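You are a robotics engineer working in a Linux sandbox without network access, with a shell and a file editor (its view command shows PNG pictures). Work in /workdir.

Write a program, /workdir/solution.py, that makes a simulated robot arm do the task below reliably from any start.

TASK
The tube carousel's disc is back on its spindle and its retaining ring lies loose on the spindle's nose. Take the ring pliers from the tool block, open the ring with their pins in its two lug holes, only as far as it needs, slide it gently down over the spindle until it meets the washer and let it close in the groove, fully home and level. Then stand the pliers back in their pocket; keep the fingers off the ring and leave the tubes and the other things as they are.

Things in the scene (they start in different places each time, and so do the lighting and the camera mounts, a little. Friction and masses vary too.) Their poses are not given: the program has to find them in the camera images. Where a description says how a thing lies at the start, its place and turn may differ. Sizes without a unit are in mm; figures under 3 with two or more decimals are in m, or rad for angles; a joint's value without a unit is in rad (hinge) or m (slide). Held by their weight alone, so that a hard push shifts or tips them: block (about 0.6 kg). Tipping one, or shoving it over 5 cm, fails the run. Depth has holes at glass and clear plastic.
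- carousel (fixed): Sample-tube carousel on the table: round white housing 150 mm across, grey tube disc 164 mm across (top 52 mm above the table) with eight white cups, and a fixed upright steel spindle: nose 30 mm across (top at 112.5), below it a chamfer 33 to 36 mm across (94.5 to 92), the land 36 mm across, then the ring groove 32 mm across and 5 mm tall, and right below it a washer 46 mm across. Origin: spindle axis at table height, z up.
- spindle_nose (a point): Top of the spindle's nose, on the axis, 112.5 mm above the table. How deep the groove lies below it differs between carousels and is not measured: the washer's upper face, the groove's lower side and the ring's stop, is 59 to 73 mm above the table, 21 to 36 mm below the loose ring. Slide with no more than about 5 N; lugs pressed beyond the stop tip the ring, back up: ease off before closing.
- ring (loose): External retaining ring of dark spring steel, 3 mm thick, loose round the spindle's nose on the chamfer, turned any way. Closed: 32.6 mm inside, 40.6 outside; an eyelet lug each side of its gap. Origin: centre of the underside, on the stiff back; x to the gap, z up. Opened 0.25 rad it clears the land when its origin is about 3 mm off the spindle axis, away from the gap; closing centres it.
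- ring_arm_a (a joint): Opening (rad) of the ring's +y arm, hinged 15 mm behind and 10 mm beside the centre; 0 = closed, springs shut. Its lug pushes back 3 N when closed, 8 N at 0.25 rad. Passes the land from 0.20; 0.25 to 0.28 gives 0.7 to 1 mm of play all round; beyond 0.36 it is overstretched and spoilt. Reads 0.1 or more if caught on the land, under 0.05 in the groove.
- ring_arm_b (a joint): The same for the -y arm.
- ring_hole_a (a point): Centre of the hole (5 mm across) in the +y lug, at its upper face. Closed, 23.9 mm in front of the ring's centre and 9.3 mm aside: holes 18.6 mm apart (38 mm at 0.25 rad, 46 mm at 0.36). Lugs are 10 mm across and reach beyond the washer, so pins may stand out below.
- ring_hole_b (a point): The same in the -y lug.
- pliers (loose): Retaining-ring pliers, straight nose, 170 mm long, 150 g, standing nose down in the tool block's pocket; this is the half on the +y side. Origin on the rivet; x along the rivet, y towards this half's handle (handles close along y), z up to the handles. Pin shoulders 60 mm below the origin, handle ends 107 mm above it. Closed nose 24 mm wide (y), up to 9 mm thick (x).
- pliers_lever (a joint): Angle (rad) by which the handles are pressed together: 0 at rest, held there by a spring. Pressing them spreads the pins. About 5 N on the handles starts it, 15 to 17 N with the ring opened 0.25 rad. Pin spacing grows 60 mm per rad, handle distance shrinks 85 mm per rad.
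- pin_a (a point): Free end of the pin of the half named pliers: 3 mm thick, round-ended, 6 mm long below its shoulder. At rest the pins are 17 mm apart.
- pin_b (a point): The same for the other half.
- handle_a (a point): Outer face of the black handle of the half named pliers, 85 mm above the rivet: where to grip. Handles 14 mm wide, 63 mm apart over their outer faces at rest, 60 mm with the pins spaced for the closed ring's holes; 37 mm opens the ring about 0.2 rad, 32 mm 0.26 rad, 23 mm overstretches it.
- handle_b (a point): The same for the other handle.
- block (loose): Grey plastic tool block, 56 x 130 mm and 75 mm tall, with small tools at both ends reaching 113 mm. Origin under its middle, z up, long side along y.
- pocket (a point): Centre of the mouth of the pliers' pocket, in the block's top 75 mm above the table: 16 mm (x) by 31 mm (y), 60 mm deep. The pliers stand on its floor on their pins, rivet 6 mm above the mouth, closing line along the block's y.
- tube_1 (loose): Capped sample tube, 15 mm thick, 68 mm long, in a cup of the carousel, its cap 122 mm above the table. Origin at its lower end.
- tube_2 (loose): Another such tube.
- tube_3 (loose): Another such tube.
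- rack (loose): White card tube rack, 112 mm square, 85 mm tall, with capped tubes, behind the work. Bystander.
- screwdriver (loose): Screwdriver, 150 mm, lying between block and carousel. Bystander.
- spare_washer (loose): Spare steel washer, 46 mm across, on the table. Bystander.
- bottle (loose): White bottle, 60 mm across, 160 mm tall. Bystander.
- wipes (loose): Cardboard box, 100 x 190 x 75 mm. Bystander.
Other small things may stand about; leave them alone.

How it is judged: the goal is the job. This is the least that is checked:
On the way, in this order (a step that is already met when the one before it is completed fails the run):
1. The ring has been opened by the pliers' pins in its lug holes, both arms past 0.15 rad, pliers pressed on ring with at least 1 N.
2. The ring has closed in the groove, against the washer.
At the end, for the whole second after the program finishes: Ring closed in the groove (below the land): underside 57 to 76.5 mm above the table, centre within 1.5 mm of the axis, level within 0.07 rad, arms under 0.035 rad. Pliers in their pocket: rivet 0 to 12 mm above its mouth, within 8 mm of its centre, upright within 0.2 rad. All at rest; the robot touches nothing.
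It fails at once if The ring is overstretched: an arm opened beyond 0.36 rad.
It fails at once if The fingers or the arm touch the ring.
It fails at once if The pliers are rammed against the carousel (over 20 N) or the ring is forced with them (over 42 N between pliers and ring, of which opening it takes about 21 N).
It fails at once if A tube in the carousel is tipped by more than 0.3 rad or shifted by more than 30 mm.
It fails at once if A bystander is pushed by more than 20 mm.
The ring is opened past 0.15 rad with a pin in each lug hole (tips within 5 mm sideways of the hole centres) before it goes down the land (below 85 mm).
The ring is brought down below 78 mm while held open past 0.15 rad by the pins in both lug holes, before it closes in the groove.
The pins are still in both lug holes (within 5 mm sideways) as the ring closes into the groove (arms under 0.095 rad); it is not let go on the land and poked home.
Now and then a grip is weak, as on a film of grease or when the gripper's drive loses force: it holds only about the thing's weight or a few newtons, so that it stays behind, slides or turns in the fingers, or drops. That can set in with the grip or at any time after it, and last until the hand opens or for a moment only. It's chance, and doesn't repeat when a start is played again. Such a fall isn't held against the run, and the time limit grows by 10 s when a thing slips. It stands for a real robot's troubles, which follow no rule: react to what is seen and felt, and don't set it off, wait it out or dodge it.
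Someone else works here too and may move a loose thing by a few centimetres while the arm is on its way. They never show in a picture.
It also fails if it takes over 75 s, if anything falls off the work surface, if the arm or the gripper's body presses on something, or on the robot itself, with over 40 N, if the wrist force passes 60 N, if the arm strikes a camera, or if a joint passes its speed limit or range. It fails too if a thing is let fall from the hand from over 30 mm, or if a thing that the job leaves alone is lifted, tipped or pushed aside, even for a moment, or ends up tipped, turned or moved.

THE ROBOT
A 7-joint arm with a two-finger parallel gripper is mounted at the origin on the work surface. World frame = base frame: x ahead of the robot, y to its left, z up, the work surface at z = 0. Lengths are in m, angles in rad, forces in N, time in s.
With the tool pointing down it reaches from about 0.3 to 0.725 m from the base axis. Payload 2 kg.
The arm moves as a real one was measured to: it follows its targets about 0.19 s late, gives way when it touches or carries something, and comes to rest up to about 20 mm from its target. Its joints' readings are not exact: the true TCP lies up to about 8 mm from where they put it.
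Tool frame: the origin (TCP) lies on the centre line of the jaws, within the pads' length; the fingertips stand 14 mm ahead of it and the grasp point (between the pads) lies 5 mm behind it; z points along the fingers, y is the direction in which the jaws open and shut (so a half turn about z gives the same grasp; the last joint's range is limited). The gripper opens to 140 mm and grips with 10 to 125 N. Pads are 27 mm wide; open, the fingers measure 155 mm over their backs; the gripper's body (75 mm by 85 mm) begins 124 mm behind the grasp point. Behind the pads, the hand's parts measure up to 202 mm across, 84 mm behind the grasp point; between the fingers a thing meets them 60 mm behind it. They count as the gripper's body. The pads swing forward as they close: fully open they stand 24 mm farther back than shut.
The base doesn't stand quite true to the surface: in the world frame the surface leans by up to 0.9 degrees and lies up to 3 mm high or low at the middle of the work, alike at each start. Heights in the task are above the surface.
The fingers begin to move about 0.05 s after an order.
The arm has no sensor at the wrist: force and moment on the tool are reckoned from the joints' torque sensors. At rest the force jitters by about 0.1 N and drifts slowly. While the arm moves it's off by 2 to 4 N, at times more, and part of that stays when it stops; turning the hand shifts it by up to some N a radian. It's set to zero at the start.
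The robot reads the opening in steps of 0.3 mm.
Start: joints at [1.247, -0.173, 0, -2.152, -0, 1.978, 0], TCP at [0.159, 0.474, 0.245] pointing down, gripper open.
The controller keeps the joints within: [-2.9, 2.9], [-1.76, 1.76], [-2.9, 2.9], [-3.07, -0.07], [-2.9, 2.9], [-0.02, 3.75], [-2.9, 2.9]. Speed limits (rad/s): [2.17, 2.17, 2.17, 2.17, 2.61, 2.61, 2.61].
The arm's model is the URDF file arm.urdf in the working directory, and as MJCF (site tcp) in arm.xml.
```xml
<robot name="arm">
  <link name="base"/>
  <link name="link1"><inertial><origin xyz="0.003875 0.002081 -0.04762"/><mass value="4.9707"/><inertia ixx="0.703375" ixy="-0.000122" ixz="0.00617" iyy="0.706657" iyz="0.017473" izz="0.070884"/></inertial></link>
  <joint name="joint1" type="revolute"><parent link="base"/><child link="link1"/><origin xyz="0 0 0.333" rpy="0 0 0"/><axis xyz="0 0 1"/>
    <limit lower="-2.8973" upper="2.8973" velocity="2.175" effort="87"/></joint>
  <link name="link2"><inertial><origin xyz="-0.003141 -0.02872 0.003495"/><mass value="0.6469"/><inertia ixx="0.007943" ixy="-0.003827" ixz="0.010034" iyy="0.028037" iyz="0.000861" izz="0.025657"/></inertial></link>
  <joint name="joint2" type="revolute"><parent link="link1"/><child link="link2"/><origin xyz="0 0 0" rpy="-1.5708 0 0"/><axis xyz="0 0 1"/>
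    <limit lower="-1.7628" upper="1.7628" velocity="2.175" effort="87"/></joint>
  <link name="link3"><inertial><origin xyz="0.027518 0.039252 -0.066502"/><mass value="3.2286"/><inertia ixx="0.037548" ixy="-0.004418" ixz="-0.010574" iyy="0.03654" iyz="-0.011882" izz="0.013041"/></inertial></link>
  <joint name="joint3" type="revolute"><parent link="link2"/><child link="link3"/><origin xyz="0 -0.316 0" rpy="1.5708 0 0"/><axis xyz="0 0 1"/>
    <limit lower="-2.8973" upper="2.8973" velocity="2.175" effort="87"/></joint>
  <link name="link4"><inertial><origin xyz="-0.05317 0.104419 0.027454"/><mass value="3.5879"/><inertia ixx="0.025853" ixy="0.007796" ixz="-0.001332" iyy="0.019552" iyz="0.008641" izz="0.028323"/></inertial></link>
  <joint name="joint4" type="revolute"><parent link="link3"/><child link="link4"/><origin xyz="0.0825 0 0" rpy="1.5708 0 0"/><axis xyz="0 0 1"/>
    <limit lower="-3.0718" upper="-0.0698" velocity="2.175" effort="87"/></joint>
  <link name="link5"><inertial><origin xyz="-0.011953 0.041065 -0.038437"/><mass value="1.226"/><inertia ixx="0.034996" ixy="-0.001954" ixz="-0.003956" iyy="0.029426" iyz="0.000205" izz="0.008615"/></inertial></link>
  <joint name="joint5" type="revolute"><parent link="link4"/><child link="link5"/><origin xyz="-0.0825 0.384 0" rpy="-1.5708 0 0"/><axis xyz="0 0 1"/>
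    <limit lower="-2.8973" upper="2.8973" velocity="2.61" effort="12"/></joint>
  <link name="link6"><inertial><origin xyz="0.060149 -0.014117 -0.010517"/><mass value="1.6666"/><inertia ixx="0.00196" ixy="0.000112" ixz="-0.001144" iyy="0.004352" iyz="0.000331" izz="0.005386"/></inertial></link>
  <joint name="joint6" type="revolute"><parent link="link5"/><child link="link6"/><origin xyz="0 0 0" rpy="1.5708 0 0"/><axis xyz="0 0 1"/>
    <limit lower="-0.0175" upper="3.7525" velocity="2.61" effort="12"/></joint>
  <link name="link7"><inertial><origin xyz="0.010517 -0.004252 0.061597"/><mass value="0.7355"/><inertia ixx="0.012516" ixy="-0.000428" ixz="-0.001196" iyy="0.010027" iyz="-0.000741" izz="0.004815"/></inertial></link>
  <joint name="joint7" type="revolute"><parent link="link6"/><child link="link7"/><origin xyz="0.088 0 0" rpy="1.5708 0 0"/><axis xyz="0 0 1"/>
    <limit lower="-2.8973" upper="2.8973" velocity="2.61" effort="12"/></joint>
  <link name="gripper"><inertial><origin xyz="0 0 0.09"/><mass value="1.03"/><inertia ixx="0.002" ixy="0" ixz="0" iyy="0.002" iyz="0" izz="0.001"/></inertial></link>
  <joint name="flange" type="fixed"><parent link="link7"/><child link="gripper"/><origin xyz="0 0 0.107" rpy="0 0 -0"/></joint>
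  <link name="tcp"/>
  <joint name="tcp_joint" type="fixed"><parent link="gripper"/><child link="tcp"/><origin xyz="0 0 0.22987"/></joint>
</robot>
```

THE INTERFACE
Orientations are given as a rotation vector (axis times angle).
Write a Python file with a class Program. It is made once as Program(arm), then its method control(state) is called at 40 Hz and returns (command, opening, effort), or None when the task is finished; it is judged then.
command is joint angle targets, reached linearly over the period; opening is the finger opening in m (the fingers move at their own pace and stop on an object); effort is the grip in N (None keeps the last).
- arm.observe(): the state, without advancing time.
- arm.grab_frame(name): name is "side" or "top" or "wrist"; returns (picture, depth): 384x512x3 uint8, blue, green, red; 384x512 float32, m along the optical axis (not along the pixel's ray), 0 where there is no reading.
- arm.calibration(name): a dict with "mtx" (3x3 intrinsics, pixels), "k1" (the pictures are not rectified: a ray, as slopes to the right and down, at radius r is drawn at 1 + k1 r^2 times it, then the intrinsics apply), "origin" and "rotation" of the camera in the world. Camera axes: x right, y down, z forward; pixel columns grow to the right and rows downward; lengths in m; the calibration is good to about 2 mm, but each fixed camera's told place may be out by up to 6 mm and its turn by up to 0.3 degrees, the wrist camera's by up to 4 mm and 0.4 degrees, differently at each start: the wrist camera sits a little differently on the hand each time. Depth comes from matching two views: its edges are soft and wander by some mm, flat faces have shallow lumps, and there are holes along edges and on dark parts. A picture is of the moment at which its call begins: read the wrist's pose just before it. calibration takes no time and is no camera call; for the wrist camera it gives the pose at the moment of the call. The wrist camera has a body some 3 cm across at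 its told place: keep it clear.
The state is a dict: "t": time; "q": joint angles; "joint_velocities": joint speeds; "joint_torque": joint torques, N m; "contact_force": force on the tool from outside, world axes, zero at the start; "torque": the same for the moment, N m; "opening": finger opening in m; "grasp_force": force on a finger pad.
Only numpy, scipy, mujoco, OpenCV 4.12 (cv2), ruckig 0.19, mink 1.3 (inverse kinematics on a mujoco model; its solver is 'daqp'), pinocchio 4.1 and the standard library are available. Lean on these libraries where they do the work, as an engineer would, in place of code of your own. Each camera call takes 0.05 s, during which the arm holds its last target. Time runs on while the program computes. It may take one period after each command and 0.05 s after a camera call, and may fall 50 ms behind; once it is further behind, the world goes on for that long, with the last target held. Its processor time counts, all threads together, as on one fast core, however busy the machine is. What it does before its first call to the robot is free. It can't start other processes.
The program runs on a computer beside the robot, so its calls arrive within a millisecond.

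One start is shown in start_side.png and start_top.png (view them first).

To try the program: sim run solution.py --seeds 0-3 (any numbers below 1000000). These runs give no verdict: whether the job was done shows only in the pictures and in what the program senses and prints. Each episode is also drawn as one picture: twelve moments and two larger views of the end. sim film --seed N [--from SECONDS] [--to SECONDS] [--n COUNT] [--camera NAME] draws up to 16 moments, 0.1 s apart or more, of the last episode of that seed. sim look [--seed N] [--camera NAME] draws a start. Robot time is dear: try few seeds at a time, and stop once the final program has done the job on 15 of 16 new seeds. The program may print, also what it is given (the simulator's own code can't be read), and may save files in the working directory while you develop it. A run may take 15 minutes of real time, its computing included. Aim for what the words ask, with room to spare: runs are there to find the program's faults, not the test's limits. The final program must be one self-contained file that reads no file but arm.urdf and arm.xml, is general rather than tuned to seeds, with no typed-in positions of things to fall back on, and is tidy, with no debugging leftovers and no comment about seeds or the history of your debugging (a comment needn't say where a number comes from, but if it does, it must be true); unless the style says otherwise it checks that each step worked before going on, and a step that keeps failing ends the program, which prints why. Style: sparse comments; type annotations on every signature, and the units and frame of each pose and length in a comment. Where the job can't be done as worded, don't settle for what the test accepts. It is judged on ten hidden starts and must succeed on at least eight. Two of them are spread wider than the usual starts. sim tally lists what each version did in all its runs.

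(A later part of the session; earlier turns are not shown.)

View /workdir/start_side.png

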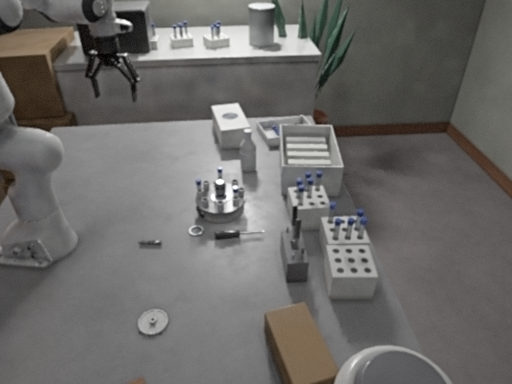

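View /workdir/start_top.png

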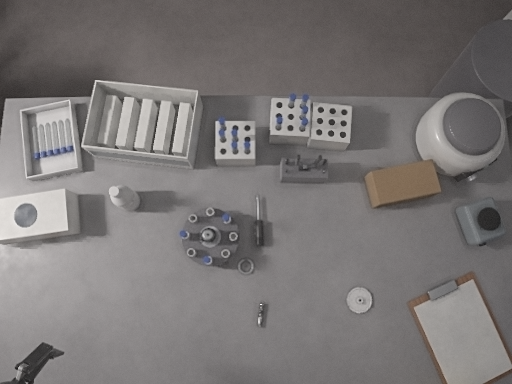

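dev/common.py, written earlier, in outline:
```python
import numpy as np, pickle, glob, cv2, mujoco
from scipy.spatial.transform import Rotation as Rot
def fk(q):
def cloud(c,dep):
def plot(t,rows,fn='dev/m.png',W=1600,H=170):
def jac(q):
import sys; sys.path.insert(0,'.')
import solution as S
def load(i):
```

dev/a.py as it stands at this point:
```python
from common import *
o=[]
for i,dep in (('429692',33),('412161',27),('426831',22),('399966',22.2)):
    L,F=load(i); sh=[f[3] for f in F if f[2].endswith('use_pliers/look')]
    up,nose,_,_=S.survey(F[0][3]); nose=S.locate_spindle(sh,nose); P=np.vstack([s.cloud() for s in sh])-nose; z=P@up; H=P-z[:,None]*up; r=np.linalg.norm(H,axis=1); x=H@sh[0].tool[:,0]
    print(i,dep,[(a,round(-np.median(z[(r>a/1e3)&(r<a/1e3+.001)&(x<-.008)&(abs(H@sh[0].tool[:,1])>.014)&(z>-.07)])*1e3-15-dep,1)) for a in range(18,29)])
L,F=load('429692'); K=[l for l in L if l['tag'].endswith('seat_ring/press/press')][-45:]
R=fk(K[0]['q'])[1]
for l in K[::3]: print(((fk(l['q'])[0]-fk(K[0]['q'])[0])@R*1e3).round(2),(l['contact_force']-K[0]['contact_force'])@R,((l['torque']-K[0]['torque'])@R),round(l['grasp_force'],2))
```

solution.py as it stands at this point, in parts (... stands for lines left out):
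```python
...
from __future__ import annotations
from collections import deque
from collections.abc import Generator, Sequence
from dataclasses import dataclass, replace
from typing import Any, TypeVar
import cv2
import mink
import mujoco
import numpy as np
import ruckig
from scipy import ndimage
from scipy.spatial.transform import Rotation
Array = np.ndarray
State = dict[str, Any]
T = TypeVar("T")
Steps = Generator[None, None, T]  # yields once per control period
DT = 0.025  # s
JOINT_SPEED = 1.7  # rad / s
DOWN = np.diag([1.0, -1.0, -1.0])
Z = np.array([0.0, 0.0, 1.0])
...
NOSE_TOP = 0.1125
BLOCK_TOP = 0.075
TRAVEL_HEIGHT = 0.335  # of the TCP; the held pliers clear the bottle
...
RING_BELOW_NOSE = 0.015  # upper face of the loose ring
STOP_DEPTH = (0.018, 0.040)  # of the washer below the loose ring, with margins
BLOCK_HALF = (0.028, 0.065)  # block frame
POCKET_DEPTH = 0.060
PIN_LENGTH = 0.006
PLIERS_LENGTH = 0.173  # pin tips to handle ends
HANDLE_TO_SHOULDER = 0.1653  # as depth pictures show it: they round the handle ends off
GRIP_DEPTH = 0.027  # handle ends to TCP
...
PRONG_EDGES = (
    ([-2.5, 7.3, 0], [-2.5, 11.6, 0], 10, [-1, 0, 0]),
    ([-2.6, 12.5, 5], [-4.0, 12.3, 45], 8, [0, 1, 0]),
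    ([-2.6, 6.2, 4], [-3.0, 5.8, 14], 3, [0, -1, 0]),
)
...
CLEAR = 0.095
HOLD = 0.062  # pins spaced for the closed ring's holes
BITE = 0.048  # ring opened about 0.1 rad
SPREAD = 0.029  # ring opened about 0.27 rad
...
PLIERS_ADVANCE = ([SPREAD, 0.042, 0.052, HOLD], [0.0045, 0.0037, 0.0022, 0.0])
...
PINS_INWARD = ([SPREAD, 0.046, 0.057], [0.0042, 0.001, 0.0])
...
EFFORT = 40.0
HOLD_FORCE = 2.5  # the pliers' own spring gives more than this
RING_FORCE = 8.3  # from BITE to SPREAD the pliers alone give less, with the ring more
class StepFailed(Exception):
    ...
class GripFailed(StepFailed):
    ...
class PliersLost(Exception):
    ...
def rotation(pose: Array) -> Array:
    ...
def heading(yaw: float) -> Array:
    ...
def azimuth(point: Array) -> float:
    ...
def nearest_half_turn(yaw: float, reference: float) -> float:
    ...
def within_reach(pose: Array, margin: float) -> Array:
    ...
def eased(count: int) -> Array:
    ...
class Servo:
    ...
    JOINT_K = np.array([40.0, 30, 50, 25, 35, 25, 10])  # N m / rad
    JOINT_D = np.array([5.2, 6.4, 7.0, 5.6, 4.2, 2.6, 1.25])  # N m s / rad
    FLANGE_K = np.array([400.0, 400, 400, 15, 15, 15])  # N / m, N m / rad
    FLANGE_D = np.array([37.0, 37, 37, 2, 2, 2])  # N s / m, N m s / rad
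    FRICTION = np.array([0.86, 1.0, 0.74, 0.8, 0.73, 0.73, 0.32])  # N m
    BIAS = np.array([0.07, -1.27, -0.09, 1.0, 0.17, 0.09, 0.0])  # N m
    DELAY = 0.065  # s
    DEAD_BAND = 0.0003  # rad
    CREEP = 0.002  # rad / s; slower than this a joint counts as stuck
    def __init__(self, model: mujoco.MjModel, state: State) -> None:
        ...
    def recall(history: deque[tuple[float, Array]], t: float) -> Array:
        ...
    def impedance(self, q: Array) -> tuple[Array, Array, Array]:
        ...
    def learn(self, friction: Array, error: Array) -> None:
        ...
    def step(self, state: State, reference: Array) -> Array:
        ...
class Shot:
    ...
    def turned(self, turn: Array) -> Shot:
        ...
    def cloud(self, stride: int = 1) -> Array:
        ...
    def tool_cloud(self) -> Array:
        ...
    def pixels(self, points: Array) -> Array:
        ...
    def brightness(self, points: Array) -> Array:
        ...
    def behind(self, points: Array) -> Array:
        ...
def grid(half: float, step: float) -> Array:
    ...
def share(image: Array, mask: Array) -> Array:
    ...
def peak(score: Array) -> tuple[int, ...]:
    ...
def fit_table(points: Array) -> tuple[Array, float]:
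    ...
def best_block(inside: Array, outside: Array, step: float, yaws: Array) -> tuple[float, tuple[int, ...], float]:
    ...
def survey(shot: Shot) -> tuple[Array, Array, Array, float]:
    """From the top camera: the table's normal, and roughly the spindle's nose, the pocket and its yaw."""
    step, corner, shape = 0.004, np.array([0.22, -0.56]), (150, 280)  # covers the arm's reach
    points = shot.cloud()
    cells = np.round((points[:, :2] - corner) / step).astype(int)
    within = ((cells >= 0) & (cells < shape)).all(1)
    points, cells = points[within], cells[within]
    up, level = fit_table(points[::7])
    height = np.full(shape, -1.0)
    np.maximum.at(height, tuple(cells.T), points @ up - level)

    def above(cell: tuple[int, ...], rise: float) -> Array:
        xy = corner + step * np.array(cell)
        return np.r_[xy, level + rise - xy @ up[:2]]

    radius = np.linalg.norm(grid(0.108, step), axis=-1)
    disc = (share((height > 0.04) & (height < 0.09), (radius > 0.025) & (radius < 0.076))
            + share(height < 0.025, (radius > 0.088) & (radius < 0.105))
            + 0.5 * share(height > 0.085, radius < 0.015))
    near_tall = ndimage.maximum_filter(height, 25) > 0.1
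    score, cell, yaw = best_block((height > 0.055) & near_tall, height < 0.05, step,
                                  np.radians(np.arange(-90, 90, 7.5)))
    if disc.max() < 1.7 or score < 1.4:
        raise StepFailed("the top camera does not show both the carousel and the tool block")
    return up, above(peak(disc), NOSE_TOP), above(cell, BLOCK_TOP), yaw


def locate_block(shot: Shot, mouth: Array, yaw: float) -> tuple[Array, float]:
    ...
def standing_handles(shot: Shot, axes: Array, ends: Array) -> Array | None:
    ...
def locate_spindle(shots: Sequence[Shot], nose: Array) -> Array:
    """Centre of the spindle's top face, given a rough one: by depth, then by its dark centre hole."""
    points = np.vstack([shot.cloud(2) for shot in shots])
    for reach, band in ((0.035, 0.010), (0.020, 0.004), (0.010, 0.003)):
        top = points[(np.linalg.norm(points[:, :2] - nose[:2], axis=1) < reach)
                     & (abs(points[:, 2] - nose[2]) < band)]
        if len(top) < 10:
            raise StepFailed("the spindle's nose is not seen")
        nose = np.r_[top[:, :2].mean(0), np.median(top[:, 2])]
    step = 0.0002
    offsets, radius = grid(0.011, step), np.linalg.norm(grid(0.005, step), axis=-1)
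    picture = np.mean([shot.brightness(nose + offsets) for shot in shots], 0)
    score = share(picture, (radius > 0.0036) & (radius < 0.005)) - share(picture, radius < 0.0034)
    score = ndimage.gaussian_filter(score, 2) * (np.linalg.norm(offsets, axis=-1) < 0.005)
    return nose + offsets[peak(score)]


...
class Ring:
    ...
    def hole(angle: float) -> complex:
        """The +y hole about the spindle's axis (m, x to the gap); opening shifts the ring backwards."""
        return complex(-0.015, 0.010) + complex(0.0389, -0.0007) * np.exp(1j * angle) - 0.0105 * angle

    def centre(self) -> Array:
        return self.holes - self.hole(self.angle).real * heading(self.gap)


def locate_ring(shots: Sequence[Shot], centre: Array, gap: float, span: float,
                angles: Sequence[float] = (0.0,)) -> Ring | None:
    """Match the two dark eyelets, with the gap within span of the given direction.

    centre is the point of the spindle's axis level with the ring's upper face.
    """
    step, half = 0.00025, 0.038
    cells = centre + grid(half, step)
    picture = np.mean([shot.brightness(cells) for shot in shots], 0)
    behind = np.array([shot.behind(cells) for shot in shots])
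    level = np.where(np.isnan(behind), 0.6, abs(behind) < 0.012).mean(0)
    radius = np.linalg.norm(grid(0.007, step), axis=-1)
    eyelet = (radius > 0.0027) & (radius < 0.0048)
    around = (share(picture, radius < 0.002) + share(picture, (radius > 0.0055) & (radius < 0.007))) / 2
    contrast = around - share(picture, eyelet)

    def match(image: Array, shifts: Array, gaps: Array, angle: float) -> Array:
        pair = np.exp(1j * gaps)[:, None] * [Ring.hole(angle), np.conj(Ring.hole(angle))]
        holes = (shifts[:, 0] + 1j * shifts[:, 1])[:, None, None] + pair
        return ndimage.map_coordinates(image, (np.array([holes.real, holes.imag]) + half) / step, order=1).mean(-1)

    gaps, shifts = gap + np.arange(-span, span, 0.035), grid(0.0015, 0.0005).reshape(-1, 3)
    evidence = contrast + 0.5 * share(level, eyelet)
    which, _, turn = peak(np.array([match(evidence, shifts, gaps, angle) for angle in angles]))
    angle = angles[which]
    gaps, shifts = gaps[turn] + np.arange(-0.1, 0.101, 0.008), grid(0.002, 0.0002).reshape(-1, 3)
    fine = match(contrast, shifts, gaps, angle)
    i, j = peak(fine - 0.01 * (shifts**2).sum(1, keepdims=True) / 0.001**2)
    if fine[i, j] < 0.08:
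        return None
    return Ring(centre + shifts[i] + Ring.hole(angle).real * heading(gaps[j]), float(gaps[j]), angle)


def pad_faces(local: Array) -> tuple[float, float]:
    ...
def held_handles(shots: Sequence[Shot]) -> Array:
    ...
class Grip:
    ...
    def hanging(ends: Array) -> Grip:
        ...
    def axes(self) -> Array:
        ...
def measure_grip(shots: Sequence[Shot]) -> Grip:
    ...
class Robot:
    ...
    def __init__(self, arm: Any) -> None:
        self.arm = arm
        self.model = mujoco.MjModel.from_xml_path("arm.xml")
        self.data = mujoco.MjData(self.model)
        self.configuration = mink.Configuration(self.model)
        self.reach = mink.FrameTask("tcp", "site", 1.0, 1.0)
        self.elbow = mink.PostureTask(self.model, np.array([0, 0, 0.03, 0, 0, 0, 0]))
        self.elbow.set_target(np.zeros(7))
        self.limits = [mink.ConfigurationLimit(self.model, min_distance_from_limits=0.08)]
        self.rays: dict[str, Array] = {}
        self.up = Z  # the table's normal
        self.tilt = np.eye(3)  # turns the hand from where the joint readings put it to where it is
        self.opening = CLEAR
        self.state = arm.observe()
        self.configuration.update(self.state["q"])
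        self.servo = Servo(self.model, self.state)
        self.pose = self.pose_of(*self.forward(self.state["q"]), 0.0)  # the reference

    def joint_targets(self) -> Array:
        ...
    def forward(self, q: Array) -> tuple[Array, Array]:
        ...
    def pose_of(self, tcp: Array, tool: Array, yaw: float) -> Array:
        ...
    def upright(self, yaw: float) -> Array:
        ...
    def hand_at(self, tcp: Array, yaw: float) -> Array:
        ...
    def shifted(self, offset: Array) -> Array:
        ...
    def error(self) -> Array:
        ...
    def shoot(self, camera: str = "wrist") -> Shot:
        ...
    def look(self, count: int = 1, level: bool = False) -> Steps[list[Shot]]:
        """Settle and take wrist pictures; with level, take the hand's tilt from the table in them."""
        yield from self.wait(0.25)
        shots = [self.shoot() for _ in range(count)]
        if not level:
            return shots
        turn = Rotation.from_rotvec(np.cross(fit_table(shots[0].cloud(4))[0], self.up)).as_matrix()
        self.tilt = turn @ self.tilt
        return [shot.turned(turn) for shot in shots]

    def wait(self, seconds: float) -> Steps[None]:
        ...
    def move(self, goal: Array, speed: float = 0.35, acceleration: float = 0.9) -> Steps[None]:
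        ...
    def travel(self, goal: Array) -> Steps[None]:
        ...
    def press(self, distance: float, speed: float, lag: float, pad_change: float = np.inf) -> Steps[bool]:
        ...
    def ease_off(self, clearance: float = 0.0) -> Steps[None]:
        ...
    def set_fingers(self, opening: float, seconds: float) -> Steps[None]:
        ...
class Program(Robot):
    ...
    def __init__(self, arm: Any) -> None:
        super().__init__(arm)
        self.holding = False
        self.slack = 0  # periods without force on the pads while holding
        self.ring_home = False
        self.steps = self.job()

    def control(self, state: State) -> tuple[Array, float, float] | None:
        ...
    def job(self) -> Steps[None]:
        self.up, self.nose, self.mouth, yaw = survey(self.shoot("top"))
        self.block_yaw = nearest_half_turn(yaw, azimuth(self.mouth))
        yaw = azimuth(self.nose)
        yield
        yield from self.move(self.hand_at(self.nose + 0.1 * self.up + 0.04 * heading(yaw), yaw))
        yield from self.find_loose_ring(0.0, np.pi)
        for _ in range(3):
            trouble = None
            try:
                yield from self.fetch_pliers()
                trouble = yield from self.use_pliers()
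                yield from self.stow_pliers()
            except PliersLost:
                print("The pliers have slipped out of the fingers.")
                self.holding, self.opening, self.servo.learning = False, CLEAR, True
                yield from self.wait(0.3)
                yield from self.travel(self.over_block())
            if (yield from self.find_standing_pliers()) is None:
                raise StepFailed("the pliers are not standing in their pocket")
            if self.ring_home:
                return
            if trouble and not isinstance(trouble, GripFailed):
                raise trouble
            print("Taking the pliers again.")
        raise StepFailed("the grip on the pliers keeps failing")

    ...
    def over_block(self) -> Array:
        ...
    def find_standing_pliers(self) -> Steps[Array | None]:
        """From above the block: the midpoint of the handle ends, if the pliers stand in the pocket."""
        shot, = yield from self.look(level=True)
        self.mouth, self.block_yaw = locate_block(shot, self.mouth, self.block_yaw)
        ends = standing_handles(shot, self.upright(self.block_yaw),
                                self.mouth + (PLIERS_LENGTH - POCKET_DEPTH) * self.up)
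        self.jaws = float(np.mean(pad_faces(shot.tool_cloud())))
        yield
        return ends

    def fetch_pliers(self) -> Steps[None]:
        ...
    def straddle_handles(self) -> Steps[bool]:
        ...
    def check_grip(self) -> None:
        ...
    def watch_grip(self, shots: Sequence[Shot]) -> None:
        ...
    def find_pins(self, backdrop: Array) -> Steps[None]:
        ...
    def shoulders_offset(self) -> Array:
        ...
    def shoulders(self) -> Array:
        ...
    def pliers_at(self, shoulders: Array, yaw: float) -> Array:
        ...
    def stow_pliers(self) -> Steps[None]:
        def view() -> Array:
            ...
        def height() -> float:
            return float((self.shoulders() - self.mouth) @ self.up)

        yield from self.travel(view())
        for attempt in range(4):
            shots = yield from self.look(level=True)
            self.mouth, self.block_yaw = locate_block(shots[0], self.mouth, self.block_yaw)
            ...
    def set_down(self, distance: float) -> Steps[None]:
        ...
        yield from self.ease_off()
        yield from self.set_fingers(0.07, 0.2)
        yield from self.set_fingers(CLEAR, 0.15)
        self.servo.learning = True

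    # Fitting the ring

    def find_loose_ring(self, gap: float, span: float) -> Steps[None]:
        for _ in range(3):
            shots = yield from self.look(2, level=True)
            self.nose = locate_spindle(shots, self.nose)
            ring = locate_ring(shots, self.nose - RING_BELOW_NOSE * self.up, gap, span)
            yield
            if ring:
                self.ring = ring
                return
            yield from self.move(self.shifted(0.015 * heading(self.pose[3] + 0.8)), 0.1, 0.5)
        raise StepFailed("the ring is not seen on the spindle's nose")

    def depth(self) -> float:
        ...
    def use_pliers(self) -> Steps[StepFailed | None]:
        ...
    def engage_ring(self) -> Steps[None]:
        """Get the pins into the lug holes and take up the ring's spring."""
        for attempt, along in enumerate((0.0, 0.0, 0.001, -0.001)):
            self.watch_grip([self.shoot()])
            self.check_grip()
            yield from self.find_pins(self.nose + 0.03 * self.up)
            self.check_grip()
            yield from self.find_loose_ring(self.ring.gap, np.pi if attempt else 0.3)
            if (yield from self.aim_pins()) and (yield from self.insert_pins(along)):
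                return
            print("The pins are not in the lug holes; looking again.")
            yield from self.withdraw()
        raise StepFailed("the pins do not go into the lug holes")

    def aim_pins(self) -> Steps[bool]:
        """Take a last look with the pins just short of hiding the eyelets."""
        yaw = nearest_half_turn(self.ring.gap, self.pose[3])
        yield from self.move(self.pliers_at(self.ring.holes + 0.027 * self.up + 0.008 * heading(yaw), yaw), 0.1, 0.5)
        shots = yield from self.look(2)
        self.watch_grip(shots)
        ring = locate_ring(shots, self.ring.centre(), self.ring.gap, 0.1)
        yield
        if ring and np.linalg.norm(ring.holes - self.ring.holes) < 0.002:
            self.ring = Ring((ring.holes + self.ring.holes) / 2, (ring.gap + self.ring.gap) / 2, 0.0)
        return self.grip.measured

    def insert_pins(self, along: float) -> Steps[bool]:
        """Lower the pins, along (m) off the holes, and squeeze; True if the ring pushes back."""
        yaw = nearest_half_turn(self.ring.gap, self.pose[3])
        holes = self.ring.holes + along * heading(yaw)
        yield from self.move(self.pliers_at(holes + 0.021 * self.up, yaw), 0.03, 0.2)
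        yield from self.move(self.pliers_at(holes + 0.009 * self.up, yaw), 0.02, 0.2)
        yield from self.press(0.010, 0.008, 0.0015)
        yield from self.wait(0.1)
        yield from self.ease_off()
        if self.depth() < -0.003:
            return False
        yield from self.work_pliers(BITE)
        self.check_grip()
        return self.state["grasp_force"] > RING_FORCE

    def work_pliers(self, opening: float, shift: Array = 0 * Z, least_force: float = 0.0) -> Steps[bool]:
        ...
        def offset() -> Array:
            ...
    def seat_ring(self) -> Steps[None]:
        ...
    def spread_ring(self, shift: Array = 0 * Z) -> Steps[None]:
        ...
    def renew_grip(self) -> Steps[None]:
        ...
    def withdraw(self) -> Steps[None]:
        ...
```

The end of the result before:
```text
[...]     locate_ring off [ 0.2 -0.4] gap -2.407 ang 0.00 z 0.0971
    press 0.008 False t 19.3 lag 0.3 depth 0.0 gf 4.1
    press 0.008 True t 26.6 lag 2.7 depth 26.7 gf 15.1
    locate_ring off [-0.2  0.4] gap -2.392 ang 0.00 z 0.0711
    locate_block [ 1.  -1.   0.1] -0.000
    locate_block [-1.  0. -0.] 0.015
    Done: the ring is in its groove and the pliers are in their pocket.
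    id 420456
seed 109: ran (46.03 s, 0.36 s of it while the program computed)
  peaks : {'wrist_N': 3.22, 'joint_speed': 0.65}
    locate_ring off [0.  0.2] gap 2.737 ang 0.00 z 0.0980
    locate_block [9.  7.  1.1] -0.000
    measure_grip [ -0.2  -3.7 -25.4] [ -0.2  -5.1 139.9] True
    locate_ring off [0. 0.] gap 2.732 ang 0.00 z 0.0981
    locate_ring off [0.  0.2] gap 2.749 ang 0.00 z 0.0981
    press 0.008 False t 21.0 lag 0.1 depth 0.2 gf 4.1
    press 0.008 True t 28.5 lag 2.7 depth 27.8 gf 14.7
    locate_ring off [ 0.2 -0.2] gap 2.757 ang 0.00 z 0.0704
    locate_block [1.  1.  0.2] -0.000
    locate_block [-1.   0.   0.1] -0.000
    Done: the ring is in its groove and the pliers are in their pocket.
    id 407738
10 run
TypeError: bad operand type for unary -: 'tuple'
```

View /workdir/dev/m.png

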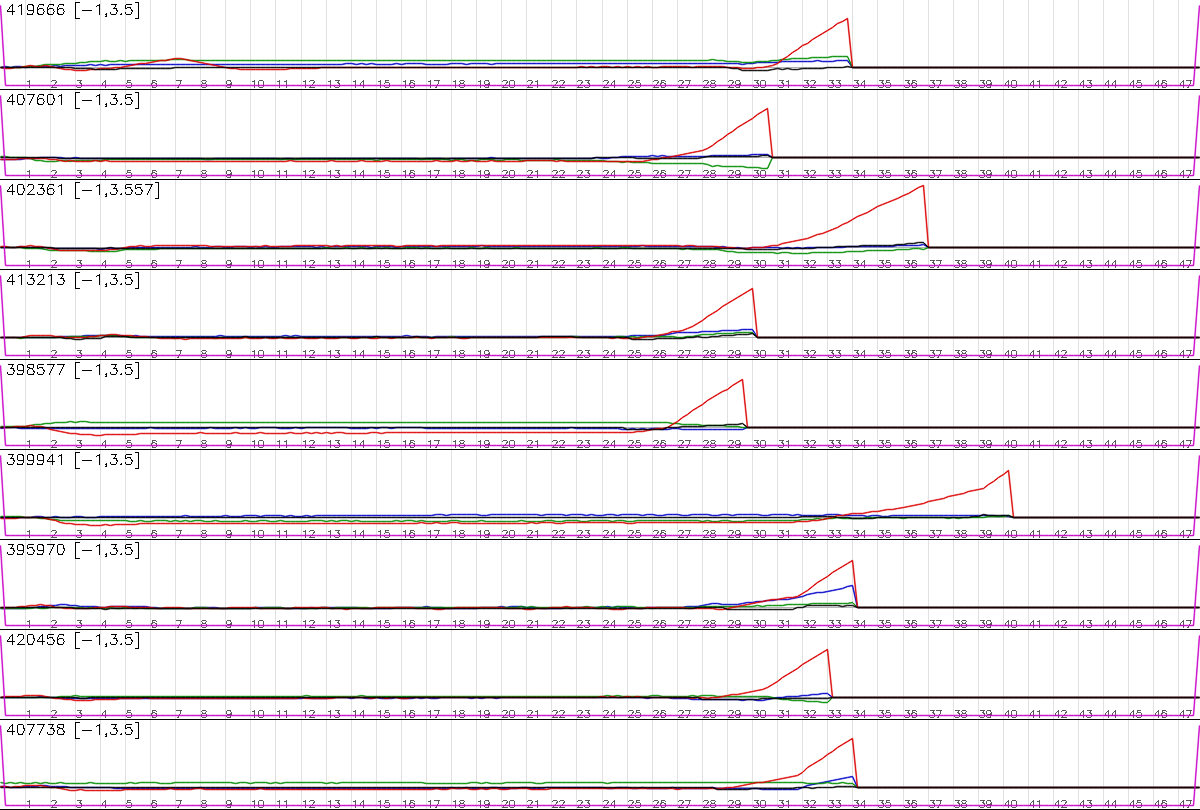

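```bash
cd /workdir; cat > dev/a.py <<'E'
from common import *
import os
for fn in sorted(glob.glob('dev/run_*.pkl')):
    i=fn[8:-4]; L,F=load(i); up,nose,mouth,y=S.survey(F[0][3]); s=F[1][3]; n,lv=S.fit_table(s.cloud(4)); P=s.cloud(2); T=P[abs(P@n-lv)<.004]; T=T[np.linalg.norm(T[:,:2]-nose[:2],axis=1)<.16]
    Q=P[(np.linalg.norm(P[:,:2]-nose[:2],axis=1)<.035)&(P[:,2]<.15)]; top=np.percentile(Q[:,2],90); N=Q[Q[:,2]>top-.003].mean(0)
    print(i,((N-nose)*1e3).round(1),'nose above wrist-seen table',round((N@n-lv)*1e3,1),nose.round(2),mouth.round(2),round(y,2))
o=[]
L,F=load('398577')
for w in('engage_ring/find_loose_ring/look','aim_pins/look'):
    s=[f[3] for f in F if f[2].endswith(w)][0]; o.append(zoom(s.grey[105:195,207:287]**.7,7))
cv2.imwrite('dev/m1.png',np.hstack(o))
E
python dev/a.py
```

View /workdir/dev/m1.png

```text
395970 [1.6 2.8 8.6] nose above wrist-seen table 111.6 [ 0.63 -0.11  0.1 ] [0.58 0.21 0.07] 0.0
398577 [ -1.5 -11.   -0.2] nose above wrist-seen table 112.5 [0.47 0.18 0.11] [ 0.53 -0.26  0.07] -0.26
399941 [-0.4 -3.4  0.9] nose above wrist-seen table 111.5 [ 0.58 -0.18  0.11] [0.55 0.17 0.08] -0.39
402361 [ 2.2 -9.4 -3.6] nose above wrist-seen table 111.5 [0.6  0.32 0.12] [ 0.64 -0.23  0.07] 0.0
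407601 [ 3.2 -9.4  5. ] nose above wrist-seen table 112.3 [ 0.58 -0.09  0.11] [0.48 0.14 0.07] 0.0
407738 [ 7.8  4.4 -2.2] nose above wrist-seen table 112.3 [ 0.63 -0.22  0.11] [0.61 0.28 0.08] 0.0
413213 [  5.5 -15.7   3.9] nose above wrist-seen table 112.1 [ 0.47 -0.13  0.11] [0.62 0.09 0.07] 0.13
419666 [12.9  4.4  5.7] nose above wrist-seen table 112.0 [0.53 0.07 0.11] [ 0.52 -0.12  0.07] -0.13
420456 [11.4 -4.  -0.1] nose above wrist-seen table 112.0 [0.6  0.08 0.11] [ 0.39 -0.19  0.07] -0.39
426180 [14.7 -6.2  9.6] nose above wrist-seen table 112.3 [0.51 0.28 0.1 ] [ 0.64 -0.22  0.06] 0.26
```

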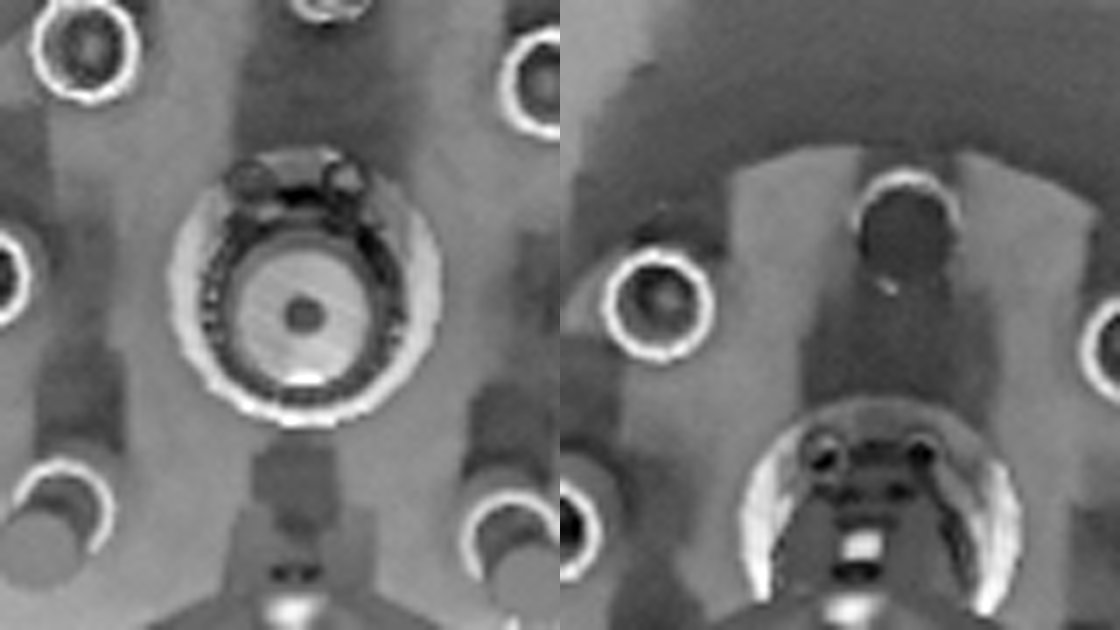

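```bash
cd /workdir; python - <<'E'
s=open('solution.py').read()
def rep(a,b):
    global s
    assert s.count(a)==1,(a,s.count(a)); s=s.replace(a,b)
rep('''        turn = Rotation.from_rotvec(np.cross(fit_table(shots[0].cloud(4))[0], self.up)).as_matrix()
        self.tilt = turn @ self.tilt
        return [shot.turned(turn) for shot in shots]
''','''        normal, distance = fit_table(shots[0].cloud(4))
        turn = Rotation.from_rotvec(np.cross(normal, self.up)).as_matrix()
        self.tilt, self.table = turn @ self.tilt, distance + (self.up - normal) @ shots[0].tcp
        return [shot.turned(turn) for shot in shots]

    def at_height(self, point: Array, height: float) -> Array:
        """The point brought to the height (m) above the table."""
        return point + (self.table + height - point @ self.up) * self.up
''')
rep("take the hand's tilt from the table in them.","take the hand's tilt and the table's height from them.")
rep("        self.tilt = np.eye(3)","        self.table = 0.0  # its distance from the origin along that, as the wrist camera last saw it\n        self.tilt = np.eye(3)")
rep("locate_block(shot, self.mouth, self.block_yaw)","locate_block(shot, self.at_height(self.mouth, BLOCK_TOP), self.block_yaw)")
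rep("locate_block(shots[0], self.mouth, self.block_yaw)","locate_block(shots[0], self.at_height(self.mouth, BLOCK_TOP), self.block_yaw)")
rep("for reach, band in ((0.035, 0.010), (0.020, 0.004), (0.010, 0.003)):","for reach, band in ((0.04, 0.006), (0.02, 0.004), (0.01, 0.003)):")
a=s.index('    def find_loose_ring'); b=s.index('    def depth')
s=s[:a]+'''    def find_loose_ring(self) -> Steps[None]:
        for _ in range(3):
            shots = yield from self.look(2, level=True)
            self.nose = locate_spindle(shots, self.at_height(self.nose, NOSE_TOP))
            self.sight_ring(shots)
            yield
            if self.sightings:
                return
            yield from self.move(self.shifted(0.015 * heading(self.pose[3] + 0.8)), 0.1, 0.5)
        raise StepFailed("the ring is not seen on the spindle's nose")

    def sight_ring(self, shots: Sequence[Shot]) -> None:
        """Add a sighting and take the median of them all, as a shadow can spoil any one."""
        axis = self.nose - RING_BELOW_NOSE * self.up
        gap, span = (self.ring.gap, 0.3) if self.sightings else (0.0, np.pi)
        ring = locate_ring(shots, axis, gap, span)
        if ring:
            self.sightings.append(np.r_[ring.centre() - axis, ring.gap])
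        if self.sightings:
            *offset, gap = np.median(self.sightings, 0)
            self.ring = Ring(axis + offset + Ring.hole(0.0).real * heading(gap), gap, 0.0)

'''+s[b:]
rep("yield from self.find_loose_ring(0.0, np.pi)","yield from self.find_loose_ring()")
rep("for attempt, along in enumerate((0.0, 0.0, 0.001, -0.001)):","for along in (0.0, 0.0, 0.001, -0.001):")
rep("self.find_loose_ring(self.ring.gap, np.pi if attempt else 0.3)","self.find_loose_ring()")
rep('''        ring = locate_ring(shots, self.ring.centre(), self.ring.gap, 0.1)
        yield
        if ring and np.linalg.norm(ring.holes - self.ring.holes) < 0.002:
            self.ring = Ring((ring.holes + self.ring.holes) / 2, (ring.gap + self.ring.gap) / 2, 0.0)
''','''        self.sight_ring(shots)
        yield
''')
rep('''        holes = self.ring.holes + along * heading(yaw)
''','''        holes = self.ring.holes + along * heading(yaw)
        self.sightings.clear()  # the pins may move the ring
''')
rep("        self.ring_home = False\n","        self.sightings: list[Array] = []  # of the loose ring: offset from the axis (m) and gap\n        self.ring_home = False\n")
open('solution.py','w').write(s)
E
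cat > dev/a.py <<'E'
from common import *
import inspect
src=inspect.getsource(S.survey).replace("    if disc.max() < 1.7","    return disc,height,near_tall,score,cell,step\n    if disc.max() < 1.7"); ns=dict(S.__dict__); exec(src,ns)
src=inspect.getsource(S.locate_ring).replace("    angle = angles[which]\n","    return match(evidence,shifts,gaps,0).max(0),gaps\n"); exec(src,ns)
for fn in sorted(glob.glob('dev/run_*.pkl')):
    i=fn[8:-4]; L,F=load(i); disc,h,nt,sc,cell,step=ns['survey'](F[0][3]); p=S.peak(disc); d2=disc.copy(); d2[max(p[0]-12,0):p[0]+12,p[1]-12:p[1]+12]=0
    h2=h.copy(); h2[max(cell[0]-12,0):cell[0]+12,cell[1]-20:cell[1]+20]=0; s2=S.best_block((h2>.055)&nt,h2<.05,step,np.radians(np.arange(-90,90,7.5)))[0]
    up,nose,mouth,y=S.survey(F[0][3]); sh=[F[1][3],F[2][3]]; n,lv=S.fit_table(sh[0].cloud(4)); nose=S.locate_spindle(sh,nose+(lv+.1125-nose@n)*n)
    e,g=ns['locate_ring'](sh,nose-.015*n,0,np.pi); k=e.argmax(); far=abs((g-g[k]+np.pi)%(2*np.pi)-np.pi)>.3
    print(i,f'disc {disc.max():.2f}/{d2.max():.2f} block {sc:.2f}/{s2:.2f} ring {e[k]:.2f}/{e[far].max():.2f}')
E
python dev/a.py
```

```text
395970 disc 2.39/1.62 block 1.74/1.51 ring 0.79/0.43
398577 disc 2.40/1.75 block 1.72/1.46 ring 0.44/0.23
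399941 disc 2.42/1.80 block 1.74/1.54 ring 0.68/0.37
402361 disc 2.31/1.67 block 1.73/1.50 ring 0.80/0.41
407601 disc 2.40/1.63 block 1.79/1.47 ring 0.74/0.41
407738 disc 2.35/1.69 block 1.79/1.53 ring 0.93/0.49
413213 disc 2.42/1.70 block 1.73/1.51 ring 0.59/0.32
419666 disc 2.40/1.67 block 1.85/1.57 ring 0.49/0.25
420456 disc 2.39/1.71 block 1.76/1.49 ring 0.40/0.28
426180 disc 2.38/1.75 block 1.69/1.58 ring 0.71/0.38
```

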